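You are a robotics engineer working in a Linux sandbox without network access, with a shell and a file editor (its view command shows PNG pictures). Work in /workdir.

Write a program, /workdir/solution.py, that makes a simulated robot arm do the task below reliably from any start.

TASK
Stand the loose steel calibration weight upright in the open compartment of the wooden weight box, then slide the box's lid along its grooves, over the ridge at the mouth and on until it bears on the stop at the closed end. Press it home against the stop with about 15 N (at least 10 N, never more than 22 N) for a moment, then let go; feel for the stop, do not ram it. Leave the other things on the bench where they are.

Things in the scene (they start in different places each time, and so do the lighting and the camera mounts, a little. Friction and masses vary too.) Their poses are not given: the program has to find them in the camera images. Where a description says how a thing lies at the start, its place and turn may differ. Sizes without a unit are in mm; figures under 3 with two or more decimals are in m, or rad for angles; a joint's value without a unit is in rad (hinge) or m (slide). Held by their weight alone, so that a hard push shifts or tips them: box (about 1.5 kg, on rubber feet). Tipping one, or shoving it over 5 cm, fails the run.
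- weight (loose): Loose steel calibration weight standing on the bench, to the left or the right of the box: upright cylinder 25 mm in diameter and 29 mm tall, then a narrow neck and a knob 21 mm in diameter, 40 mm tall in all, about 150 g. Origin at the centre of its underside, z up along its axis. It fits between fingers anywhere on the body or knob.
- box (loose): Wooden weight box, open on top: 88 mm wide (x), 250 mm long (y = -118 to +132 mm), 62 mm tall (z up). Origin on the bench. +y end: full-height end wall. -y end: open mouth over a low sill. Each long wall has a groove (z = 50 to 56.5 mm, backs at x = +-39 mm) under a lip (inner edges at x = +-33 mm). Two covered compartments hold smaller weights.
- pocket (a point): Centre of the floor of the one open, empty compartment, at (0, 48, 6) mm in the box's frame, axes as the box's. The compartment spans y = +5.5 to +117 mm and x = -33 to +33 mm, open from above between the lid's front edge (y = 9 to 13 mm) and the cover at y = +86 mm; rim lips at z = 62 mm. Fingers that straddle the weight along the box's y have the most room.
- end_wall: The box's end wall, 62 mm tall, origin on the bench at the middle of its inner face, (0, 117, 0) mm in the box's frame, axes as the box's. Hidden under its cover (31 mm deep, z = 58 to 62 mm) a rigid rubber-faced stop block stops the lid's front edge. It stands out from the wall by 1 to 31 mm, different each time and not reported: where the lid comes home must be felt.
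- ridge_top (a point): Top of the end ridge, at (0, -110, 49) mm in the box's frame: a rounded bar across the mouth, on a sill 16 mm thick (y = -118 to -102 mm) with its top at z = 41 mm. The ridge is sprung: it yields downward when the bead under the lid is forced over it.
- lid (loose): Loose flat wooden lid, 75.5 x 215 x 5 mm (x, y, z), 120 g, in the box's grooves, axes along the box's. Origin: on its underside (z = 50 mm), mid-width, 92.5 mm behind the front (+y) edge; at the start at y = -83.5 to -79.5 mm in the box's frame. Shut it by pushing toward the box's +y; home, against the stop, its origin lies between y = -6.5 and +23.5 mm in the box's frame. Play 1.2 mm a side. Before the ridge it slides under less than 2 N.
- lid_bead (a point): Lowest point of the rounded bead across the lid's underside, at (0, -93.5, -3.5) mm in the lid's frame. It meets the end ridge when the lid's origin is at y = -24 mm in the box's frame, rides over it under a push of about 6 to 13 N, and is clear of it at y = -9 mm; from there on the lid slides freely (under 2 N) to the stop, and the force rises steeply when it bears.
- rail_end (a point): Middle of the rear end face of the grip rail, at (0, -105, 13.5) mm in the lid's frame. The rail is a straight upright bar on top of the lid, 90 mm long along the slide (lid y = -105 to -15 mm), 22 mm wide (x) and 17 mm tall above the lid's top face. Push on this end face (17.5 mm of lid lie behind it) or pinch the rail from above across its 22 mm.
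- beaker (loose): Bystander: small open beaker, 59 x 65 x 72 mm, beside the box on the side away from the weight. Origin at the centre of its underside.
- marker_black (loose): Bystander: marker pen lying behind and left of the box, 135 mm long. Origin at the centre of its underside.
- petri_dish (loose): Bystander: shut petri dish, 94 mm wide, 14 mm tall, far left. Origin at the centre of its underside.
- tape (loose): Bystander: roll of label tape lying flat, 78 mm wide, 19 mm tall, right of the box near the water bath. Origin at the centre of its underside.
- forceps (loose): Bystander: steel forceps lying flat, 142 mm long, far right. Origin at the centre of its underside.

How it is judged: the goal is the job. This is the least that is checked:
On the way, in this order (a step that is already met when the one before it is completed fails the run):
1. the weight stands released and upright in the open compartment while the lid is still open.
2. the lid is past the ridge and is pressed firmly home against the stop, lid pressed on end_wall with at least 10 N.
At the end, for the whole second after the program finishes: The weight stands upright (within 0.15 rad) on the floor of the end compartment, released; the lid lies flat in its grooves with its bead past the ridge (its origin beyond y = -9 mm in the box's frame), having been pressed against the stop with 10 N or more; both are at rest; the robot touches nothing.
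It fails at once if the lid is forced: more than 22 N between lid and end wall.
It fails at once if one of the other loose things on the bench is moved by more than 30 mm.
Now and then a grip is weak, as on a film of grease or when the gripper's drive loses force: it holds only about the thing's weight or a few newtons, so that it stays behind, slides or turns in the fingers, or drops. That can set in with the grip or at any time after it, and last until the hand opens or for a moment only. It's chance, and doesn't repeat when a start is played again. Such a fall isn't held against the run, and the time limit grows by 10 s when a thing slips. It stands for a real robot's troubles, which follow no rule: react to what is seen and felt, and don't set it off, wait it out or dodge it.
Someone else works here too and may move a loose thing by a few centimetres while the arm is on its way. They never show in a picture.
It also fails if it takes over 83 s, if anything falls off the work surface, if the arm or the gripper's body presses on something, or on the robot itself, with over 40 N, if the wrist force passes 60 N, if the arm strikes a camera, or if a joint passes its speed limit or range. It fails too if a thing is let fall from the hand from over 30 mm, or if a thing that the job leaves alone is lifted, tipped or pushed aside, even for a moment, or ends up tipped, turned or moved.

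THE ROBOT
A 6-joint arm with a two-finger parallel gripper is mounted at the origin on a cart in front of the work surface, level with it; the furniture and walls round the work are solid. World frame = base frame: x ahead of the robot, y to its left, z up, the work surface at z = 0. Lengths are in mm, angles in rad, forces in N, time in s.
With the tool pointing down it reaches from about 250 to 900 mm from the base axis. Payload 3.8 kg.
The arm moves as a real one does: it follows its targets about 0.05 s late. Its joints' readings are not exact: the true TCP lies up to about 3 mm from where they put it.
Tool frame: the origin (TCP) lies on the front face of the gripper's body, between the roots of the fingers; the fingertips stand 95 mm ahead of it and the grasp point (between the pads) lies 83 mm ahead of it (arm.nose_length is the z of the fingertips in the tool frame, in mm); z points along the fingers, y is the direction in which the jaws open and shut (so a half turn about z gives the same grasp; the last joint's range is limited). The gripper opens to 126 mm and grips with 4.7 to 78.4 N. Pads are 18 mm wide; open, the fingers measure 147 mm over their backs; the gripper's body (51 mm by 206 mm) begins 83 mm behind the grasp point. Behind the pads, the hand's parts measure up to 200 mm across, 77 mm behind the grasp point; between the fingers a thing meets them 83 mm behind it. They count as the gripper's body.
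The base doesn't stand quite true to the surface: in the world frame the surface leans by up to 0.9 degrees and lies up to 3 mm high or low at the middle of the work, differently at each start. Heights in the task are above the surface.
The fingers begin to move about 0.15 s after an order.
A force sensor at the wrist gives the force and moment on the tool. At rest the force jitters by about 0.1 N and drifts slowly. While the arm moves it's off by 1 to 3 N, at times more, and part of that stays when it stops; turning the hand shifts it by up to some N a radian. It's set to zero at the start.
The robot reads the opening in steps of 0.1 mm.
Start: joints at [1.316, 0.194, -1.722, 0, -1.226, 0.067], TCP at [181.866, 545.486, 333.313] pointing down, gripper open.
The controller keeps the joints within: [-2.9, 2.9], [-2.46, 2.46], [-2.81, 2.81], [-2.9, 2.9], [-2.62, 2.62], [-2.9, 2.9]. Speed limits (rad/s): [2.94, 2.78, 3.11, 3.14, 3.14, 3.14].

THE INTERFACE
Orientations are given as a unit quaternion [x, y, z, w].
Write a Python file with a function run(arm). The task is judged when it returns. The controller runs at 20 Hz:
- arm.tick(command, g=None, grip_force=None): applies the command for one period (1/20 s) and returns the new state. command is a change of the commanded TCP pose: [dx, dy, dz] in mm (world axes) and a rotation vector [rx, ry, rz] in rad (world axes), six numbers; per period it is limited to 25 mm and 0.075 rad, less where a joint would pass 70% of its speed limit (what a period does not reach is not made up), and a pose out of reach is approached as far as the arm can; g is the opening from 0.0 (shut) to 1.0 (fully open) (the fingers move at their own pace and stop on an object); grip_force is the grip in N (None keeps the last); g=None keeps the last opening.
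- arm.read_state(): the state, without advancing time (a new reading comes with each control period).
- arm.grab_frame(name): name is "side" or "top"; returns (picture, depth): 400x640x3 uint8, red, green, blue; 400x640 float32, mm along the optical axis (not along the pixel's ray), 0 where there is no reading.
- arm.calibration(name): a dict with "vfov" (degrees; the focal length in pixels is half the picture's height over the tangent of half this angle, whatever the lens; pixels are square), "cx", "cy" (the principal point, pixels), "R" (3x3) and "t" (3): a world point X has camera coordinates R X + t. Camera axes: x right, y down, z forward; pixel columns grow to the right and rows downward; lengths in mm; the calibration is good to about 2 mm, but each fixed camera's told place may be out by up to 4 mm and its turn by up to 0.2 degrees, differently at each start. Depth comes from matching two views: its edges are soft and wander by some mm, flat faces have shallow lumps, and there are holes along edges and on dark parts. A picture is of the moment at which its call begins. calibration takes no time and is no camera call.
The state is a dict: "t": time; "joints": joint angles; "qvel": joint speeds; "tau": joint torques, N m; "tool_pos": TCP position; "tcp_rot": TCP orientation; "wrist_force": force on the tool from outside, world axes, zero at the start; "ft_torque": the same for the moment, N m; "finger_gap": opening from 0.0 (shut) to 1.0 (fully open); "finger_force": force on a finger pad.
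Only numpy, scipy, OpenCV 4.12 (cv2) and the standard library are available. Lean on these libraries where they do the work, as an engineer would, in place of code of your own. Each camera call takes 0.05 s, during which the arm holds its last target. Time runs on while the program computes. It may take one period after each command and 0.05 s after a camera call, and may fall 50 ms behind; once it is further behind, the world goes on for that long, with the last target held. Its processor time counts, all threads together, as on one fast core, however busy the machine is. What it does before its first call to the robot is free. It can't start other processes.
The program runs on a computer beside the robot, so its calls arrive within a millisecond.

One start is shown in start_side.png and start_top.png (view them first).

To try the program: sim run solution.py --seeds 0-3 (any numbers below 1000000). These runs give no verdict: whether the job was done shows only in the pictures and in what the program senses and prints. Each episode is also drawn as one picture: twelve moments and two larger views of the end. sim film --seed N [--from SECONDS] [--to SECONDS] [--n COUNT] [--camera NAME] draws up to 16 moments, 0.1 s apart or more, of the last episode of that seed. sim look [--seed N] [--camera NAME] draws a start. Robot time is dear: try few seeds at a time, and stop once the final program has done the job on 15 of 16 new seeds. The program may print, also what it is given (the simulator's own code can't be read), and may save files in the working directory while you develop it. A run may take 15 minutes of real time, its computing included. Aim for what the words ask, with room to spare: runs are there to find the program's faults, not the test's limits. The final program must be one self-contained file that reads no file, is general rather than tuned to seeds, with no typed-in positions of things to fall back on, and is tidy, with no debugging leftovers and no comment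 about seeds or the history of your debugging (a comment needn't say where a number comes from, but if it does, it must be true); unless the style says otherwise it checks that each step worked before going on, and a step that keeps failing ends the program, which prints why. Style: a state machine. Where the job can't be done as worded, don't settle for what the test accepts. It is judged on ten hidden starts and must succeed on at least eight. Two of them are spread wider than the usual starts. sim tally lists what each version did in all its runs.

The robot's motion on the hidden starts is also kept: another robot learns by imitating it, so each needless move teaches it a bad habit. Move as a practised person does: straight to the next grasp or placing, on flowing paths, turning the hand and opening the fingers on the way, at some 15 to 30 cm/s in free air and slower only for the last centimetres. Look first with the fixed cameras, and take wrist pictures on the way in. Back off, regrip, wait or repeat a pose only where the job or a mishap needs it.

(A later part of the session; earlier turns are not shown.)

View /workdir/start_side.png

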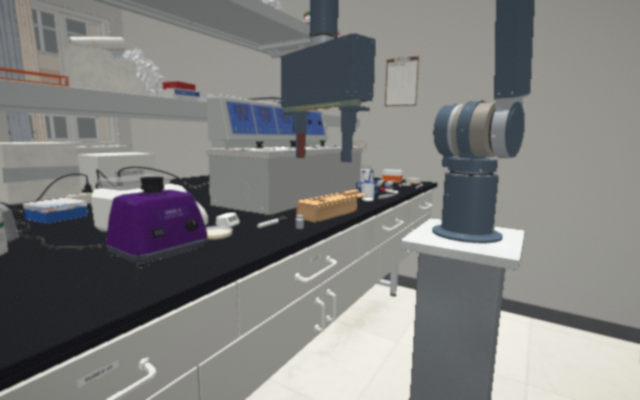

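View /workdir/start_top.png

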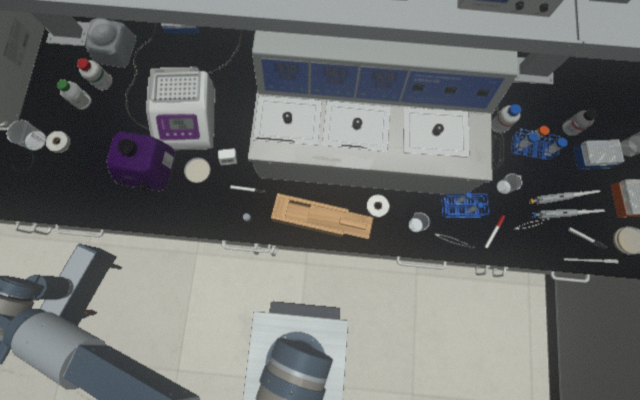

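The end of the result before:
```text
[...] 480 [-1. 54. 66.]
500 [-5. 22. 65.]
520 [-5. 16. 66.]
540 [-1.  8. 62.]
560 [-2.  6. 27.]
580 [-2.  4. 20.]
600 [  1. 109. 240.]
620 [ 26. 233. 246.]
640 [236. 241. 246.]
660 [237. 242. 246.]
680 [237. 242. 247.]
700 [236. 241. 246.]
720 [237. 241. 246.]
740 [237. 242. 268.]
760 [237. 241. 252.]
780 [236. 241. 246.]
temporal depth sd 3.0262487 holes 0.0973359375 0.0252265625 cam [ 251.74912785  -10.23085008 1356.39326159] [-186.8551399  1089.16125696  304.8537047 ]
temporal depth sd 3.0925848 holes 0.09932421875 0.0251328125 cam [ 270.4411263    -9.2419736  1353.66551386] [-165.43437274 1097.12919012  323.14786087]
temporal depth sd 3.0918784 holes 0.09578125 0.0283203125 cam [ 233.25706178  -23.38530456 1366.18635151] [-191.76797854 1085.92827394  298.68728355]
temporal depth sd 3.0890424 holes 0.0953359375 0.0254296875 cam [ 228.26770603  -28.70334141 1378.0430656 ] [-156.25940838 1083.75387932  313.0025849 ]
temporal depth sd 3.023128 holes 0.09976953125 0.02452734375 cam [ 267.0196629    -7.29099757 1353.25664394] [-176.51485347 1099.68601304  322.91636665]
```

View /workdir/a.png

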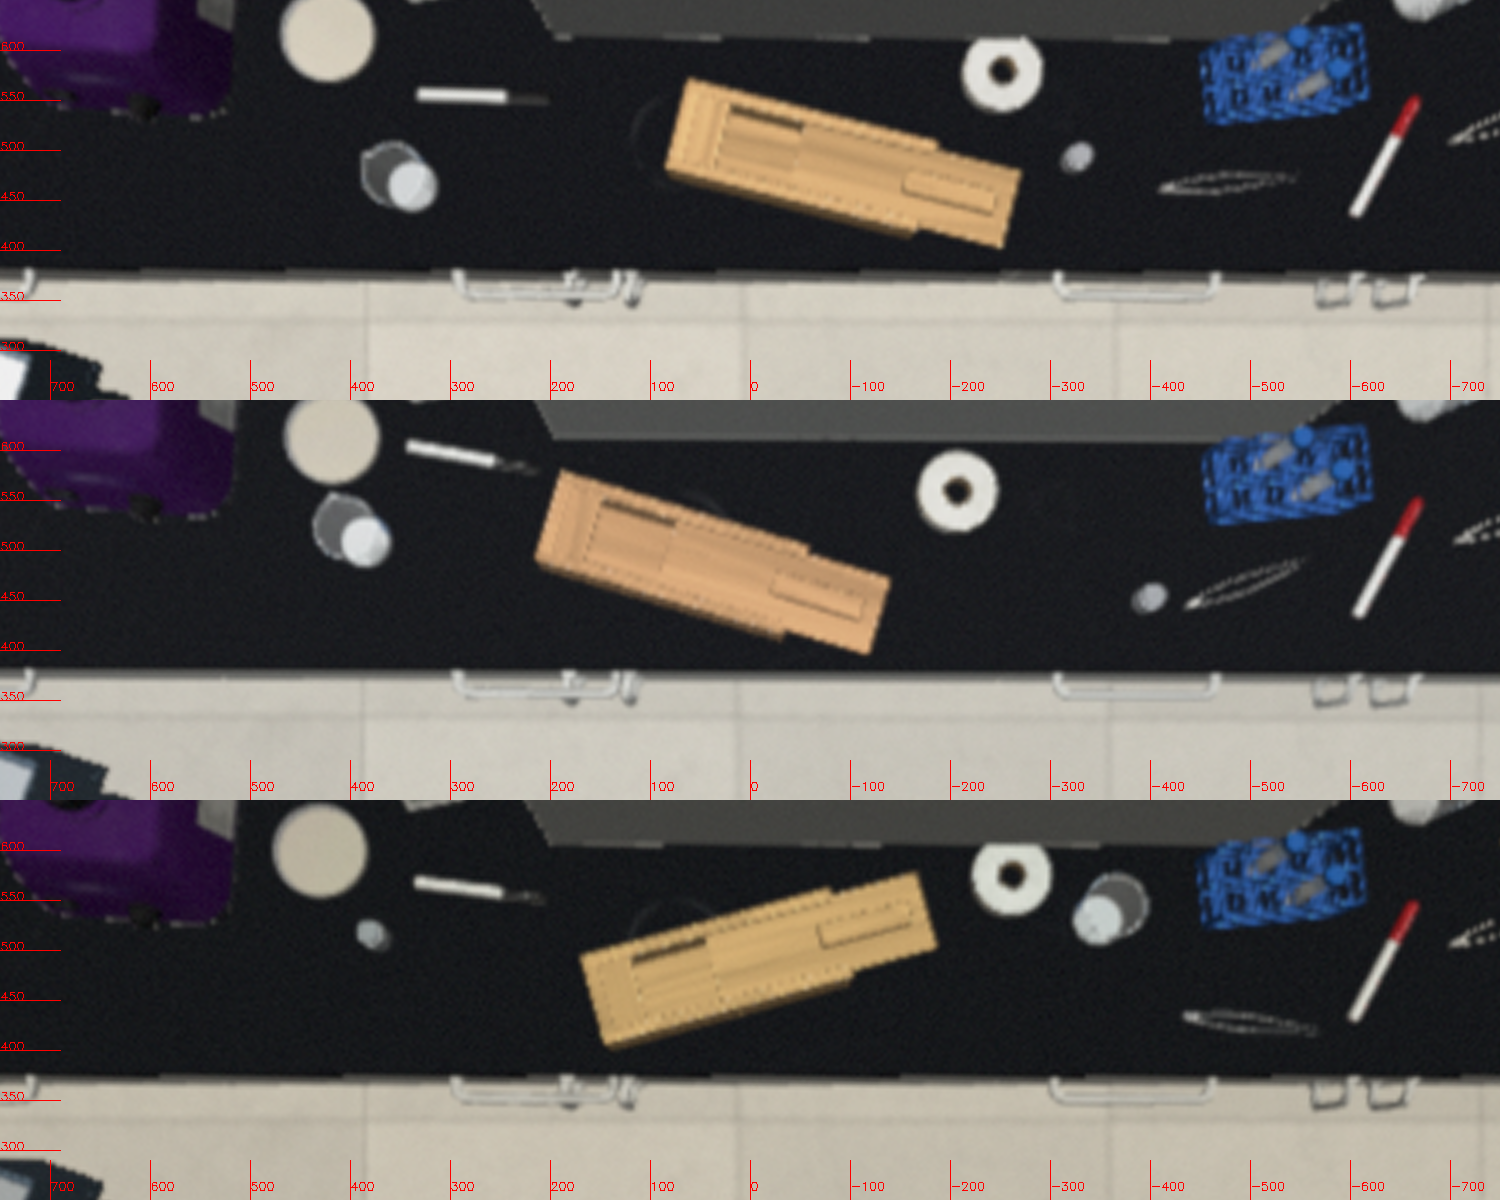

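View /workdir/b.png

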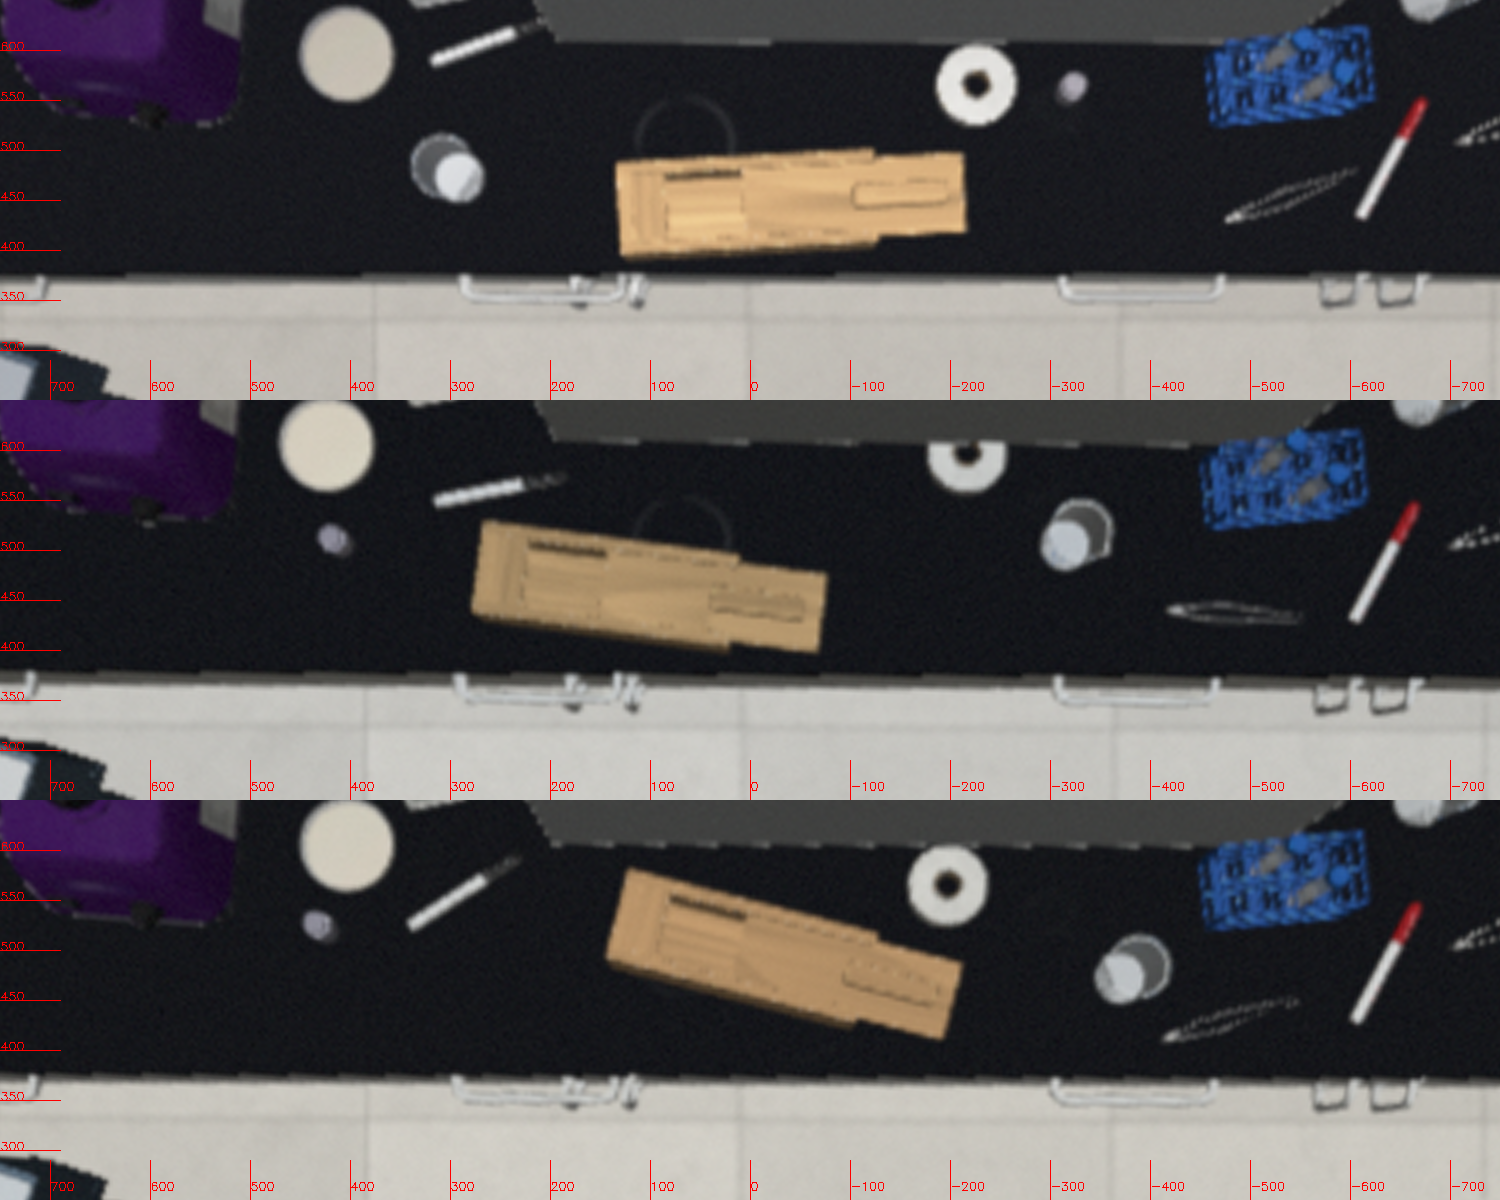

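```bash
cd /workdir; cat > per.py <<'E'
import cv2, numpy as np
from scipy import ndimage
from scipy.optimize import least_squares
class View:
    def __init__(s, rgb, depth, cal):
        s.rgb=rgb.astype('f4'); s.depth=depth; s.R=np.array(cal['R']); s.t=np.array(cal['t'])
        s.f=200/np.tan(np.radians(cal['vfov'])/2); s.c=np.array([cal['cx'],cal['cy']]); s.eye=-s.R.T@s.t
        v,u=np.mgrid[:400,:640].astype('f4')
        P=np.stack([(u-s.c[0])/s.f*depth,(v-s.c[1])/s.f*depth,depth],-1)
        s.W=(P-s.t)@s.R; s.W[depth==0]=np.nan
    def proj(s,X):
        P=X@s.R.T+s.t
        return P[...,:2]/P[...,2:]*s.f+s.c
    def back(s,uv,z):
        d=np.append((np.array(uv)-s.c)/s.f,1)@s.R
        return s.eye+d*(z-s.eye[2])/d[2]
def bench(v):
    W=v.W
    m=(W[...,0]>300)&(W[...,0]<700)&(abs(W[...,1])<600)&(abs(W[...,2])<20)&(v.rgb.max(-1)<60)
    P=W[m];A=np.c_[P[:,:2],np.ones(len(P))];k=np.ones(len(P),bool)
    for _ in range(4):
        p=np.linalg.lstsq(A[k],P[k,2],rcond=None)[0]; r=P[:,2]-A@p; k=abs(r)<2.2*r[k].std()
    return p,r[k].std()
if __name__=='__main__':
    import glob,pickle
    np.set_printoptions(precision=4,suppress=True)
    for fn in sorted(glob.glob('data/c*.pkl')):
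        d=pickle.load(open(fn,'rb'))
        for n in ('top','side'):
          for i in (0,1):
            v=View(*d[n][i],d[n+'_cal']);p,s=bench(v)
            print(n,p[:2],round(p@[480,0,1],1),round(s,1),end=' | ')
        print()
        v=View(*d['top'][0],d['top_cal']);p,s=bench(v)
        H=v.W[...,2]-v.W[...,:2]@p[:2]-p[2]
        hsv=cv2.cvtColor(d['top'][0][0],cv2.COLOR_RGB2HSV)
        m=(hsv[...,0]>7)&(hsv[...,0]<28)&(hsv[...,1]>70)&(hsv[...,2]>70)
        l,n=ndimage.label(m);a=np.bincount(l.ravel());a[0]=0;k=l==a.argmax()
        print('  box',np.sort(a)[-3:],np.nanpercentile(H[k],[10,30,50,70,90]),np.median(hsv[k],0))
        m=(H>18)&(v.W[...,0]>300)&(v.W[...,0]<700)&(abs(v.W[...,1])<600)
        l,n=ndimage.label(m)
        for i in range(1,n+1):
            k=l==i
            if 8<k.sum()<200: print('   ',k.sum(),v.W[k].mean(0).round(),H[k].max().round(),np.percentile(H[k],80).round(),np.median(v.rgb[k],0))
E
python3 per.py
cat > v3.py <<'E'
from per import *
import glob,pickle
rows=[]
for fn in sorted(glob.glob('data/c*.pkl'))[:2]:
    d=pickle.load(open(fn,'rb'))
    a=cv2.resize(d['side'][0][0][0:180,250:400,::-1],None,fx=4,fy=4,interpolation=cv2.INTER_CUBIC)
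    b=cv2.resize(d['top'][0][0][210:390,20:200,::-1],None,fx=4,fy=4,interpolation=cv2.INTER_CUBIC)
    rows.append(np.hstack([a,b]))
cv2.imwrite('a.png',np.vstack(rows))
E
python3 v3.py
```

View /workdir/a.png

```text
top [0.0135 0.0117] 3.3 3.5 | top [0.0105 0.0117] 3.5 3.5 | side [0.0162 0.0138] -4.5 2.0 | side [0.0111 0.0147] -4.8 2.0 | 
  box [ 315  365 2758] [ 9.0722 39.2675 52.2154 57.0619 62.7148] [ 17.  113.  204.5]
    187 [677. 317.  37.] 39.0 32.0 [214. 215. 211.]
    31 [ 604. -583.   26.] 52.0 34.0 [32. 55. 96.]
    9 [ 588. -234.   23.] 24.0 23.0 [226. 225. 220.]
    147 [ 549. -537.   45.] 117.0 79.0 [ 50.  89. 137.]
    44 [ 550. -470.   24.] 34.0 29.0 [ 43.   80.  141.5]
    58 [ 559. -235.   23.] 27.0 23.0 [221. 220. 215.]
    28 [ 564. -271.   21.] 24.0 21.0 [223. 222. 217.]
    18 [ 551. -591.   23.] 37.0 32.0 [ 38.   68.5 122.5]
    29 [ 492. -329.   25.] 35.0 29.0 [166. 167. 171.]
    198 [473. 351.  42.] 57.0 45.0 [94.  94.5 95. ]
top [0.0069 0.0086] -2.0 3.2 | top [0.0045 0.0094] -1.8 3.3 | side [0.0082 0.0122] -2.7 2.4 | side [0.0111 0.0115] -2.3 2.4 | 
  box [  87  384 2857] [14.3951 45.3851 54.0923 57.6333 62.4168] [ 15. 109. 202.]
    17 [699. 412.  34.] 47.0 35.0 [90. 87. 88.]
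    9 [697. 387.  32.] 40.0 36.0 [30. 31. 34.]
    159 [681. 321.  33.] 40.0 35.0 [224. 225. 223.]
    88 [ 608. -575.   22.] 63.0 32.0 [ 35.   60.5 102.5]
    26 [ 575. -226.   17.] 24.0 22.0 [223. 222. 216.]
    26 [ 553. -180.   17.] 24.0 22.0 [224. 223. 217.]
    41 [ 452. -400.   22.] 39.0 35.0 [156. 158. 164.]
top [-0.0098  0.0027] -0.5 3.5 | top [-0.006   0.0014] -0.1 3.6 | side [ 0.     -0.0038] 2.0 2.6 | side [-0.0029 -0.0047] 2.3 2.4 | 
  box [  90  338 2819] [10.6822 43.2863 52.6977 57.0468 62.6505] [ 18. 115. 196.]
    180 [675. 324.  25.] 39.0 30.0 [215.  215.  203.5]
    26 [ 610. -586.   23.] 38.0 33.0 [26.  48.  83.5]
    43 [ 554. -256.   18.] 25.0 21.0 [213. 216. 206.]
    43 [512. 373.  28.] 42.0 35.0 [134. 139. 137.]
top [0.0168 0.0016] 0.3 3.5 | top [0.0188 0.001 ] 0.3 3.6 | side [0.0273 0.0018] 1.3 2.1 | side [ 0.0224 -0.0001] 2.5 1.9 | 
  box [  79  315 2793] [13.7258 45.9611 53.9419 57.8353 65.28  ] [ 16. 104. 213.]
    146 [674. 316.  28.] 34.0 26.0 [220. 221. 220.]
    43 [ 581. -204.   23.] 27.0 23.0 [226. 225. 221.]
    9 [ 562. -474.   21.] 23.0 21.0 [ 43.  80. 143.]
    21 [ 556. -198.   22.] 25.0 22.0 [228. 227. 223.]
    35 [ 559. -322.   27.] 35.0 29.0 [163. 160. 170.]
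    33 [ 539. -232.   21.] 24.0 21.0 [228. 226. 223.]
    19 [ 534. -484.   27.] 40.0 32.0 [ 38.  72. 131.]
    12 [ 540. -207.   21.] 23.0 22.0 [231.5 230.  228. ]
top [0.0051 0.0125] -4.6 3.7 | top [0.0015 0.0127] -4.3 3.5 | side [0.0099 0.0128] -0.5 2.4 | side [0.0094 0.0116] -0.5 2.5 | 
  box [  73  829 2665] [12.2092 46.3824 53.6704 57.27   62.6136] [ 17. 100. 169.]
    179 [677. 321.  28.] 38.0 33.0 [200. 204. 206.]
    11 [641. 223.  32.] 46.0 43.0 [19. 21. 26.]
    18 [ 608. -589.   12.] 31.0 26.0 [22.5 40.5 73. ]
    29 [592. 438.  22.] 25.0 22.0 [213. 205. 190.]
    43 [506. 418.  28.] 37.0 32.0 [120. 120. 132.]
top [-0.0059 -0.0026] 1.0 3.5 | top [ 0.0002 -0.0033] 0.6 3.5 | side [-0.004  -0.0039] 0.9 2.4 | side [-0.0037 -0.0052] 1.5 2.3 | 
  box [ 328 1032 2803] [10.2077 42.7157 51.9279 56.2331 62.5496] [ 16. 109. 176.]
    46 [ 555. -590.   29.] 63.0 32.0 [ 33.5  59.5 101.5]
    45 [587. 423.  19.] 24.0 21.0 [208. 203. 189.]
    155 [ 487. -391.   39.] 60.0 48.0 [87. 90. 91.]
    77 [ 465. -354.   32.] 43.0 38.0 [136. 138. 139.]
    34 [518. 429.  27.] 39.0 33.0 [122.  121.  130.5]
```

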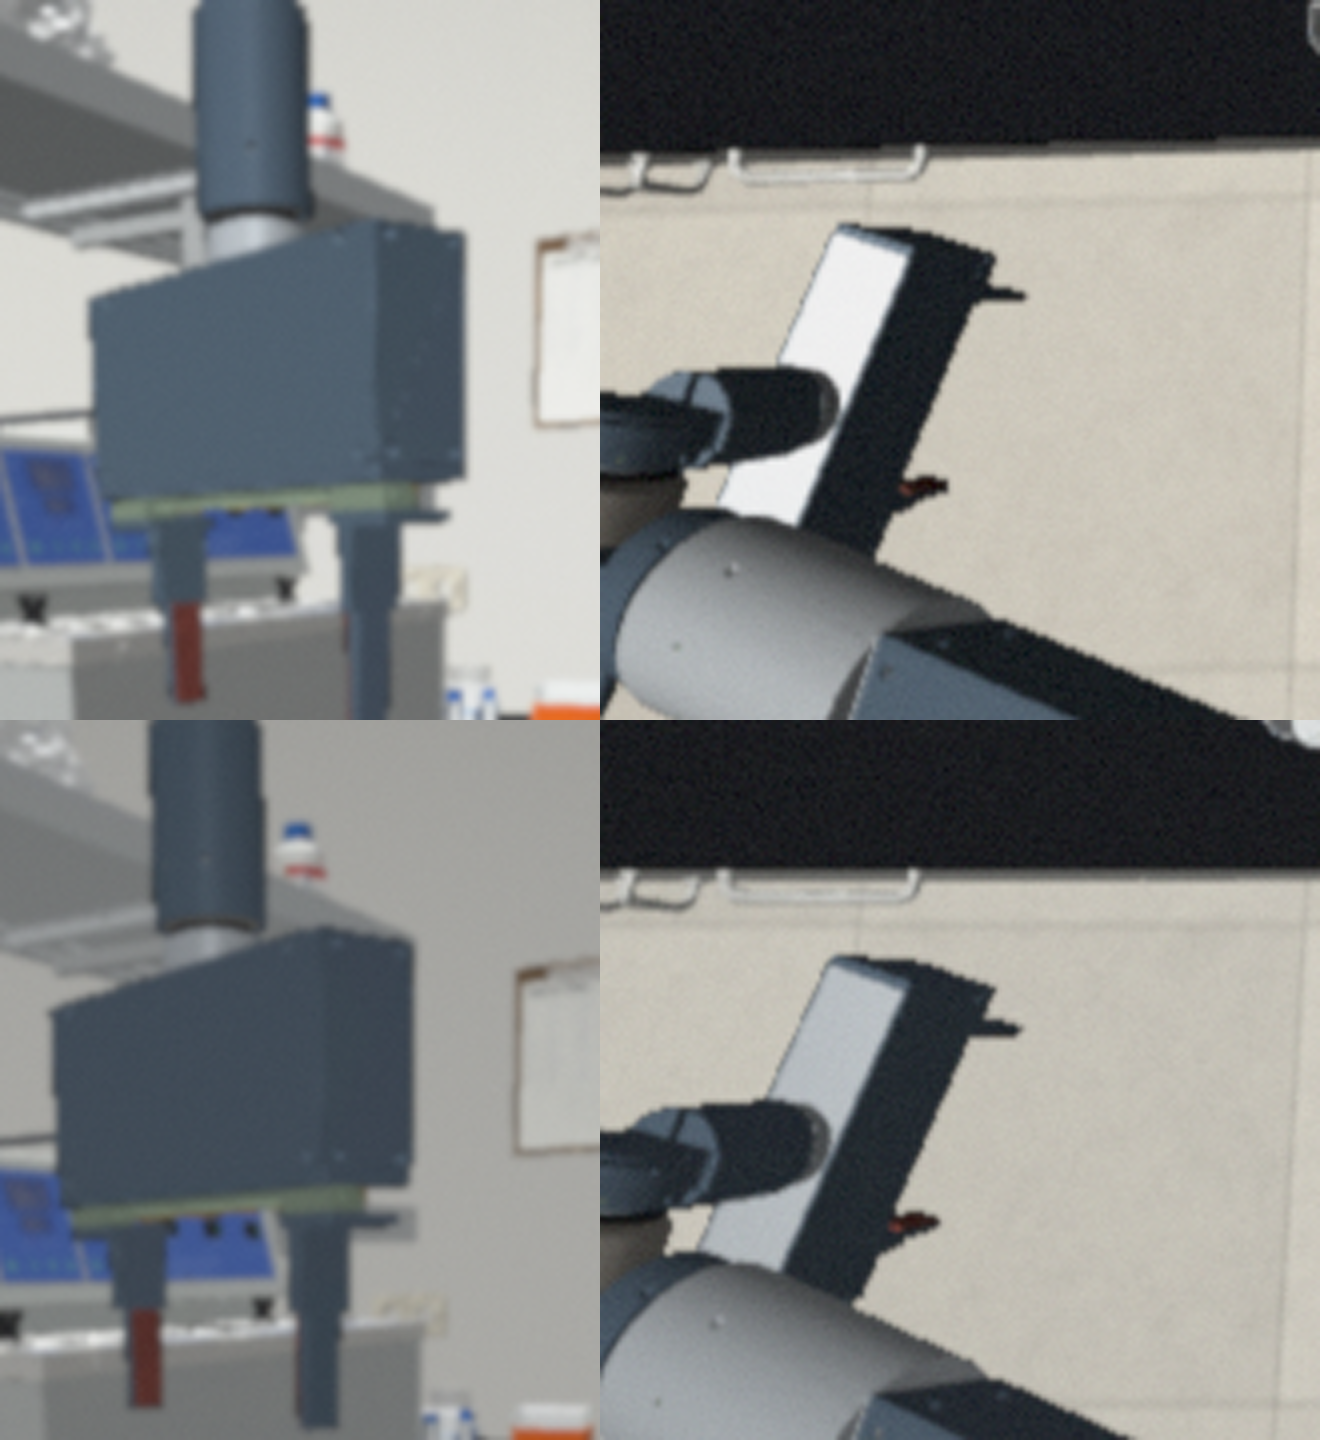

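```bash
cd /workdir; cat > per2.py <<'E'
from per import *
def rot(a): return np.array([[np.cos(a),-np.sin(a),0],[np.sin(a),np.cos(a),0],[0,0,1]])
def samp(img,uv): return cv2.remap(img,uv[...,0].astype('f4'),uv[...,1].astype('f4'),cv2.INTER_LINEAR)
def seg(a,b,n,step=8):
    a,b=np.array(a,float),np.array(b,float);k=int(np.linalg.norm(b-a)/step)+1
    return np.c_[np.linspace(a,b,k),np.tile(n,(k,1))]
def edges(v,img,P,N,span):
    s=np.arange(-span,span+.1,.5)
    prof=samp(img,v.proj(P[:,None]+s[:,None]*N[:,None]))
    g=ndimage.gaussian_filter1d(prof,2,axis=1,order=1,mode='nearest')
    i=g.argmin(1).clip(1,len(s)-2);r=np.arange(len(P))
    w=np.clip(-g-.4*-g[r,i][:,None],0,None)*(abs(s-s[i][:,None])<4)
    return (w@s)/(w.sum(1)+1e-9),-g[r,i]
def find_box(v,p):
    H=v.W[...,2]-v.W[...,:2]@p[:2]-p[2]
    hsv=cv2.cvtColor(v.rgb.astype('u1'),cv2.COLOR_RGB2HSV)
    m=(hsv[...,0]>7)&(hsv[...,0]<28)&(hsv[...,1]>70)&(hsv[...,2]>70)
    l,n=ndimage.label(m);a=np.bincount(l.ravel());a[0]=0;k=l==a.argmax()
    P=v.W[k&(H>40)][:,:2]
    c=P.mean(0);ax=np.linalg.svd(P-c,full_matrices=False)[2][0]
    low=v.W[cv2.erode(k.astype('u1'),np.ones((7,7)))>0];low=low[low[:,2]<30][:,:2]
    if (low.mean(0)-c)@ax<0: ax=-ax
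    yaw=np.arctan2(-ax[0],ax[1]); s=(P-c)@ax
    o=c+ax*(np.percentile(s,99.5)-131); lid=-81.5
    img=v.rgb[...,0].copy()
    for span in (12,7,7):
        E=np.vstack([seg((44,-110,62),(44,124,62),(1,0,0)),seg((-44,-110,62),(-44,124,62),(-1,0,0)),seg((-36,132,62),(36,132,62),(0,1,0),4),
          seg((37.75,-130,55),(37.75,lid-115,55),(1,0,0)),seg((-37.75,-130,53),(-37.75,lid-115,53),(-1,0,0)),seg((-30,lid-122.5,55),(30,lid-122.5,55),(0,-1,0),4)])
        R=rot(yaw);X=E[:,:3]@R.T+[*o,0];X[:,2]+=X[:,:2]@p[:2]+p[2];N=E[:,3:]@R.T
        d,g=edges(v,img,X,N,span)
        A=np.c_[N[:,:2],E[:,0]*E[:,4]-E[:,1]*E[:,3],np.where(E[:,4]<0,-1,0)]
        use=E[:,0]!=-44
        x=np.linalg.lstsq(A[use],d[use],rcond=None)[0];o=o+x[:2];yaw+=x[2];lid+=x[3];r=d-A@x
    print('  res',[(round(r[E[:,0]==q].mean(),1),round(r[E[:,0]==q].std(),1)) for q in (44,-44,37.75,-37.75)],end='')
    return o,yaw,lid
if __name__=='__main__':
    import glob,pickle
    np.set_printoptions(precision=2,suppress=True,legacy='1.25')
    for fn in sorted(glob.glob('data/c*.pkl')):
        d=pickle.load(open(fn,'rb'))
        for i in range(2):
            v=View(*d['top'][i],d['top_cal']);p,s=bench(v)
            print(find_box(v,p))
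E
python3 per2.py
```

```text
  res [(0.1, 0.5), (1.5, 0.4), (0.7, 0.4), (1.2, 0.4)](array([485.84, -57.56]), -0.2475860366005203, -81.31019154301984)
  res [(0.1, 0.5), (1.4, 0.4), (0.7, 0.3), (1.2, 0.4)](array([485.82, -57.53]), -0.2481120119281663, -81.29322232012731)
  res [(0.1, 0.5), (2.5, 0.5), (1.0, 0.3), (1.5, 0.3)](array([489.62,  69.73]), -0.2969015950663022, -82.6941445494449)
  res [(0.2, 0.5), (2.5, 0.5), (1.0, 0.4), (1.5, 0.3)](array([489.58,  69.69]), -0.2967149037512835, -82.61245654816706)
  res [(0.1, 0.4), (1.8, 0.5), (0.7, 0.4), (1.1, 0.4)](array([480.31,  26.2 ]), 0.26471426446011187, -82.85201041526386)
  res [(0.1, 0.4), (1.8, 0.5), (0.7, 0.4), (1.1, 0.3)](array([480.19,  26.18]), 0.26474646115370926, -82.69344986026577)
  res [(0.1, 0.6), (2.0, 0.7), (0.7, 0.6), (1.1, 0.6)](array([443.07,  -4.14]), 0.04789551516121682, -82.57336468467085)
  res [(0.1, 0.6), (1.9, 0.7), (0.7, 0.6), (1.1, 0.5)](array([443.08,  -4.1 ]), 0.04777709247176945, -82.60947296909427)
  res [(0.2, 0.5), (2.4, 0.7), (0.8, 0.6), (1.3, 0.7)](array([460.24, 133.4 ]), -0.1351676763820741, -83.79699650661756)
  res [(0.2, 0.5), (2.4, 0.7), (0.8, 0.6), (1.3, 0.6)](array([460.16, 133.31]), -0.13536224492715718, -83.65022270319629)
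  res [(0.1, 0.5), (1.9, 0.6), (0.7, 0.4), (1.2, 0.4)](array([496.44,   1.57]), -0.2585649790929964, -82.98914284564566)
  res [(0.1, 0.5), (1.9, 0.6), (0.7, 0.4), (1.2, 0.4)](array([496.47,   1.57]), -0.2586917904951687, -82.97882571250923)
```

```bash
cd /workdir; mkdir -p logs; cat > ex1.py <<'E'
import sys; sys.path.insert(0,'/workdir')
from per2 import *
import pickle,time
from scipy.spatial.transform import Rotation as Rot
def find_w(v,p):
    W=v.W;H=W[...,2]-W[...,:2]@p[:2]-p[2]
    m=(H>18)&(W[...,0]>390)&(W[...,0]<600)&(abs(W[...,1])<480)
    l,n=ndimage.label(m);best=None
    for i in range(1,n+1):
        k=l==i
        if 15<k.sum()<60 and 27<np.percentile(H[k],80)<40 and np.ptp(np.median(v.rgb[k],0))<25: best=k
    y,x=np.nonzero(best);cx,cy=int(x.mean()),int(y.mean())
    g=v.rgb[cy-8:cy+9,cx-8:cx+9].mean(-1);w=np.clip((g-35)/40,0,1)
    c=ndimage.center_of_mass(w);uv=(cx-8+c[1],cy-8+c[0])
    q=v.back(uv,19);z=q[:2]@p[:2]+p[2];q=v.back(uv,19+z);q[2]=z
    return q
def run(arm):
    log=[];fr=[];cal={n:arm.calibration(n) for n in('top','side')}
    def snap(tag):
        for n in cal:
            s=arm.read_state();f=arm.grab_frame(n);fr.append((tag,n,s,f))
    st=arm.read_state();cur=np.r_[st['tool_pos'],Rot.from_quat(st['tcp_rot']).as_euler('xyz')[2]]
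    cur[:3]=[181.866,545.486,333.313]
    def tick(q,g=None,f=None,tag=''):
        d=q-cur;s=arm.tick([*d[:3],0,0,d[3]],g,f);cur[:]=q;log.append((tag,q.copy(),s));return s
    def move(q,T,g=None,tag='',every=0):
        a=cur.copy();n=int(T*20)
        for i in range(1,n+1):
            u=i/n;s=tick(a+(np.array(q)-a)*(3*u*u-2*u**3),g,tag=tag)
            if every and i%every==0:snap(tag)
        return s
    def wait(n,g=None,f=None,tag=''):
        for _ in range(n):s=tick(cur.copy(),g,f,tag)
        return s
    try:
        snap('start');v=View(*fr[0][3],cal['top']);p,_=bench(v);o,yaw,lid=find_box(v,p);w=find_w(v,p)
        print(o,yaw,lid,w,p)
        move([w[0],w[1],95+110,0],3,.5,'app',10);wait(4);snap('hover')
        move([w[0],w[1],95+55,0],.6,tag='d1');wait(4);snap('hover2')
        move([w[0],w[1],w[2]+95+10,0],.8,tag='d2');wait(4);snap('low')
        s=wait(20,0,30,'close');print('gap',s['finger_gap']*126,s['finger_force']);snap('grasp')
        move([w[0],w[1],w[2]+95+100,0],.8,tag='lift');wait(4);snap('lifted')
        v=View(*fr[-2][3],cal['top'])
        B=lambda x,y,z:[*(rot(yaw)@[x,y,0])[:2]+o,z+95+(o+(rot(yaw)@[x,y,0])[:2])@p[:2]+p[2],yaw]
        move(B(0,48,100),2,tag='carry',every=10);wait(4);snap('over')
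        s=move(B(0,48,28),1,tag='in');s=wait(4);f0=s['wrist_force'].copy()
        for i in range(80):
            s=tick(cur+[0,0,-.5,0],tag='down')
            if s['wrist_force'][2]-f0[2]>4:break
        print('contact',cur[2]-B(0,48,0)[2]);wait(4,tag='down');snap('placed')
        wait(12,34/126,tag='open');move(B(0,48,95),.8,tag='out');snap('out')
        move(B(0,lid-105-21,90),1.5,0,'torail',every=10);wait(3);snap('rail')
        s=move(B(0,lid-105-21,62),.6,tag='dn');s=wait(4);snap('rail2');f0=s['wrist_force'].copy();ax=rot(yaw)[:,1]
        y=lid-105-21
        while y<25-105-10:
            ly=y+105+10.5
            y+=1.5 if lid+5<ly<-32 else .4
            s=tick(np.array(B(0,y,62)),tag='push');F=-(s['wrist_force']-f0)@ax
            if F>(12 if ly>-9 else 18):break
        wait(10,tag='hold');snap('home');move(B(0,y-8,62),.4,tag='back');move(B(0,y-10,120),.6,tag='up');snap('end')
    finally:
        pickle.dump(dict(log=log,fr=fr,cal=cal,o=o,yaw=yaw,lid=lid,w=w,p=p),open('/workdir/logs/e_%d.pkl'%round(o[1]),'wb'))
E
sim run ex1.py --seeds 0-2; ls logs pics
```

```text
seed 0: stopped at 28.35 s: the program stopped with an error, or used up its computing time (28.35 s)
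  peaks (forces smoothed over 0.04 s; joint_speed as a share of its limit): {'wrist_N': 21.83, 'joint_speed': 0.52}
  printed:
    Traceback (most recent call last):
      File "/workdir/ex1.py", line 62, in run
        pickle.dump(dict(log=log,fr=fr,cal=cal,o=o,yaw=yaw,lid=lid,w=w,p=p),open('/workdir/logs/e_%d.pkl'%round(o[1]),'wb'))
        ~~~~~~~~~~~^^^^^^^^^^^^^^^^^^^^^^^^^^^^^^^^^^^^^^^^^^^^^^^^^^^^^^^^^^^^^^^^^^^^^^^^^^^^^^^^^^^^^^^^^^^^^^^^^^^^^^^^^
    OSError: [Errno 27] File too large
      res [(np.float64(0.1), np.float64(0.5)), (np.float64(2.5), np.float64(0.5)), (np.float64(1.0), np.float64(0.3)), (np.float64(1.5), np.float64(0.3))][489.61801907  69.72639986] -0.2969015950663022 -82.6941445494449 [ 453.36550913 -401.56253212   -5.63162369] [ 0.0069081   0.00864241 -5.30138982]
    gap 24.188284717818643 29.97971703661733
    contact 15.0
seed 1: stopped at 27.95 s: the program stopped with an error, or used up its computing time (27.95 s)
  peaks (forces smoothed over 0.04 s; joint_speed as a share of its limit): {'wrist_N': 23.94, 'joint_speed': 0.18}
  printed:
    Traceback (most recent call last):
      File "/workdir/ex1.py", line 62, in run
        pickle.dump(dict(log=log,fr=fr,cal=cal,o=o,yaw=yaw,lid=lid,w=w,p=p),open('/workdir/logs/e_%d.pkl'%round(o[1]),'wb'))
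        ~~~~~~~~~~~^^^^^^^^^^^^^^^^^^^^^^^^^^^^^^^^^^^^^^^^^^^^^^^^^^^^^^^^^^^^^^^^^^^^^^^^^^^^^^^^^^^^^^^^^^^^^^^^^^^^^^^^^
    OSError: [Errno 27] File too large
      res [(np.float64(0.1), np.float64(0.4)), (np.float64(1.8), np.float64(0.5)), (np.float64(0.7), np.float64(0.4)), (np.float64(1.1), np.float64(0.4))][480.30855145  26.19890509] 0.26471426446011187 -82.85201041526386 [5.16086570e+02 3.78382233e+02 1.37895012e-01] [-9.84926102e-03  2.66420373e-03  4.21302228e+00]
    gap 24.07143310082435 29.999875277280807
    contact 16.0
seed 2: stopped at 30.80 s: the program stopped with an error, or used up its computing time (30.8 s)
  peaks (forces smoothed over 0.04 s; joint_speed as a share of its limit): {'wrist_N': 43.39, 'joint_speed': 0.46}; upsets: ['weight was moved 19 mm at 2.8 s']
  printed:
    Traceback (most recent call last):
      File "/workdir/ex1.py", line 62, in run
        pickle.dump(dict(log=log,fr=fr,cal=cal,o=o,yaw=yaw,lid=lid,w=w,p=p),open('/workdir/logs/e_%d.pkl'%round(o[1]),'wb'))
        ~~~~~~~~~~~^^^^^^^^^^^^^^^^^^^^^^^^^^^^^^^^^^^^^^^^^^^^^^^^^^^^^^^^^^^^^^^^^^^^^^^^^^^^^^^^^^^^^^^^^^^^^^^^^^^^^^^^^
    OSError: [Errno 27] File too large
      res [(np.float64(0.1), np.float64(0.5)), (np.float64(1.5), np.float64(0.4)), (np.float64(0.7), np.float64(0.4)), (np.float64(1.2), np.float64(0.4))][485.84169957 -57.55517912] -0.2475860366005203 -81.31019154301984 [ 4.93246865e+02 -3.27508052e+02 -3.23085313e-01] [ 0.01353038  0.01165745 -3.17898512]
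    gap 0.46740646797717184 0.14268084443983753
    contact 1.0
seed 0 drawn, picture: /workdir/pics/film_9_0.png
seed 1 drawn, picture: /workdir/pics/film_9_1.png
seed 2 drawn, picture: /workdir/pics/film_9_2.png
3 run
logs:
e_-58.pkl
e_26.pkl
e_70.pkl

pics:
film_9_0.png
film_9_1.png
film_9_2.png
```

```bash
cd /workdir; ls -la logs
```

View /workdir/pics/film_9_0.png

```text
total 196616
drwxr-xr-x 2 agent agent     4096 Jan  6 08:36 .
drwxr-xr-x 5 agent agent     4096 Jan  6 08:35 ..
-rw-r--r-- 1 agent agent 67108864 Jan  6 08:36 e_-58.pkl
-rw-r--r-- 1 agent agent 67108864 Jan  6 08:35 e_26.pkl
-rw-r--r-- 1 agent agent 67108864 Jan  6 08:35 e_70.pkl
```

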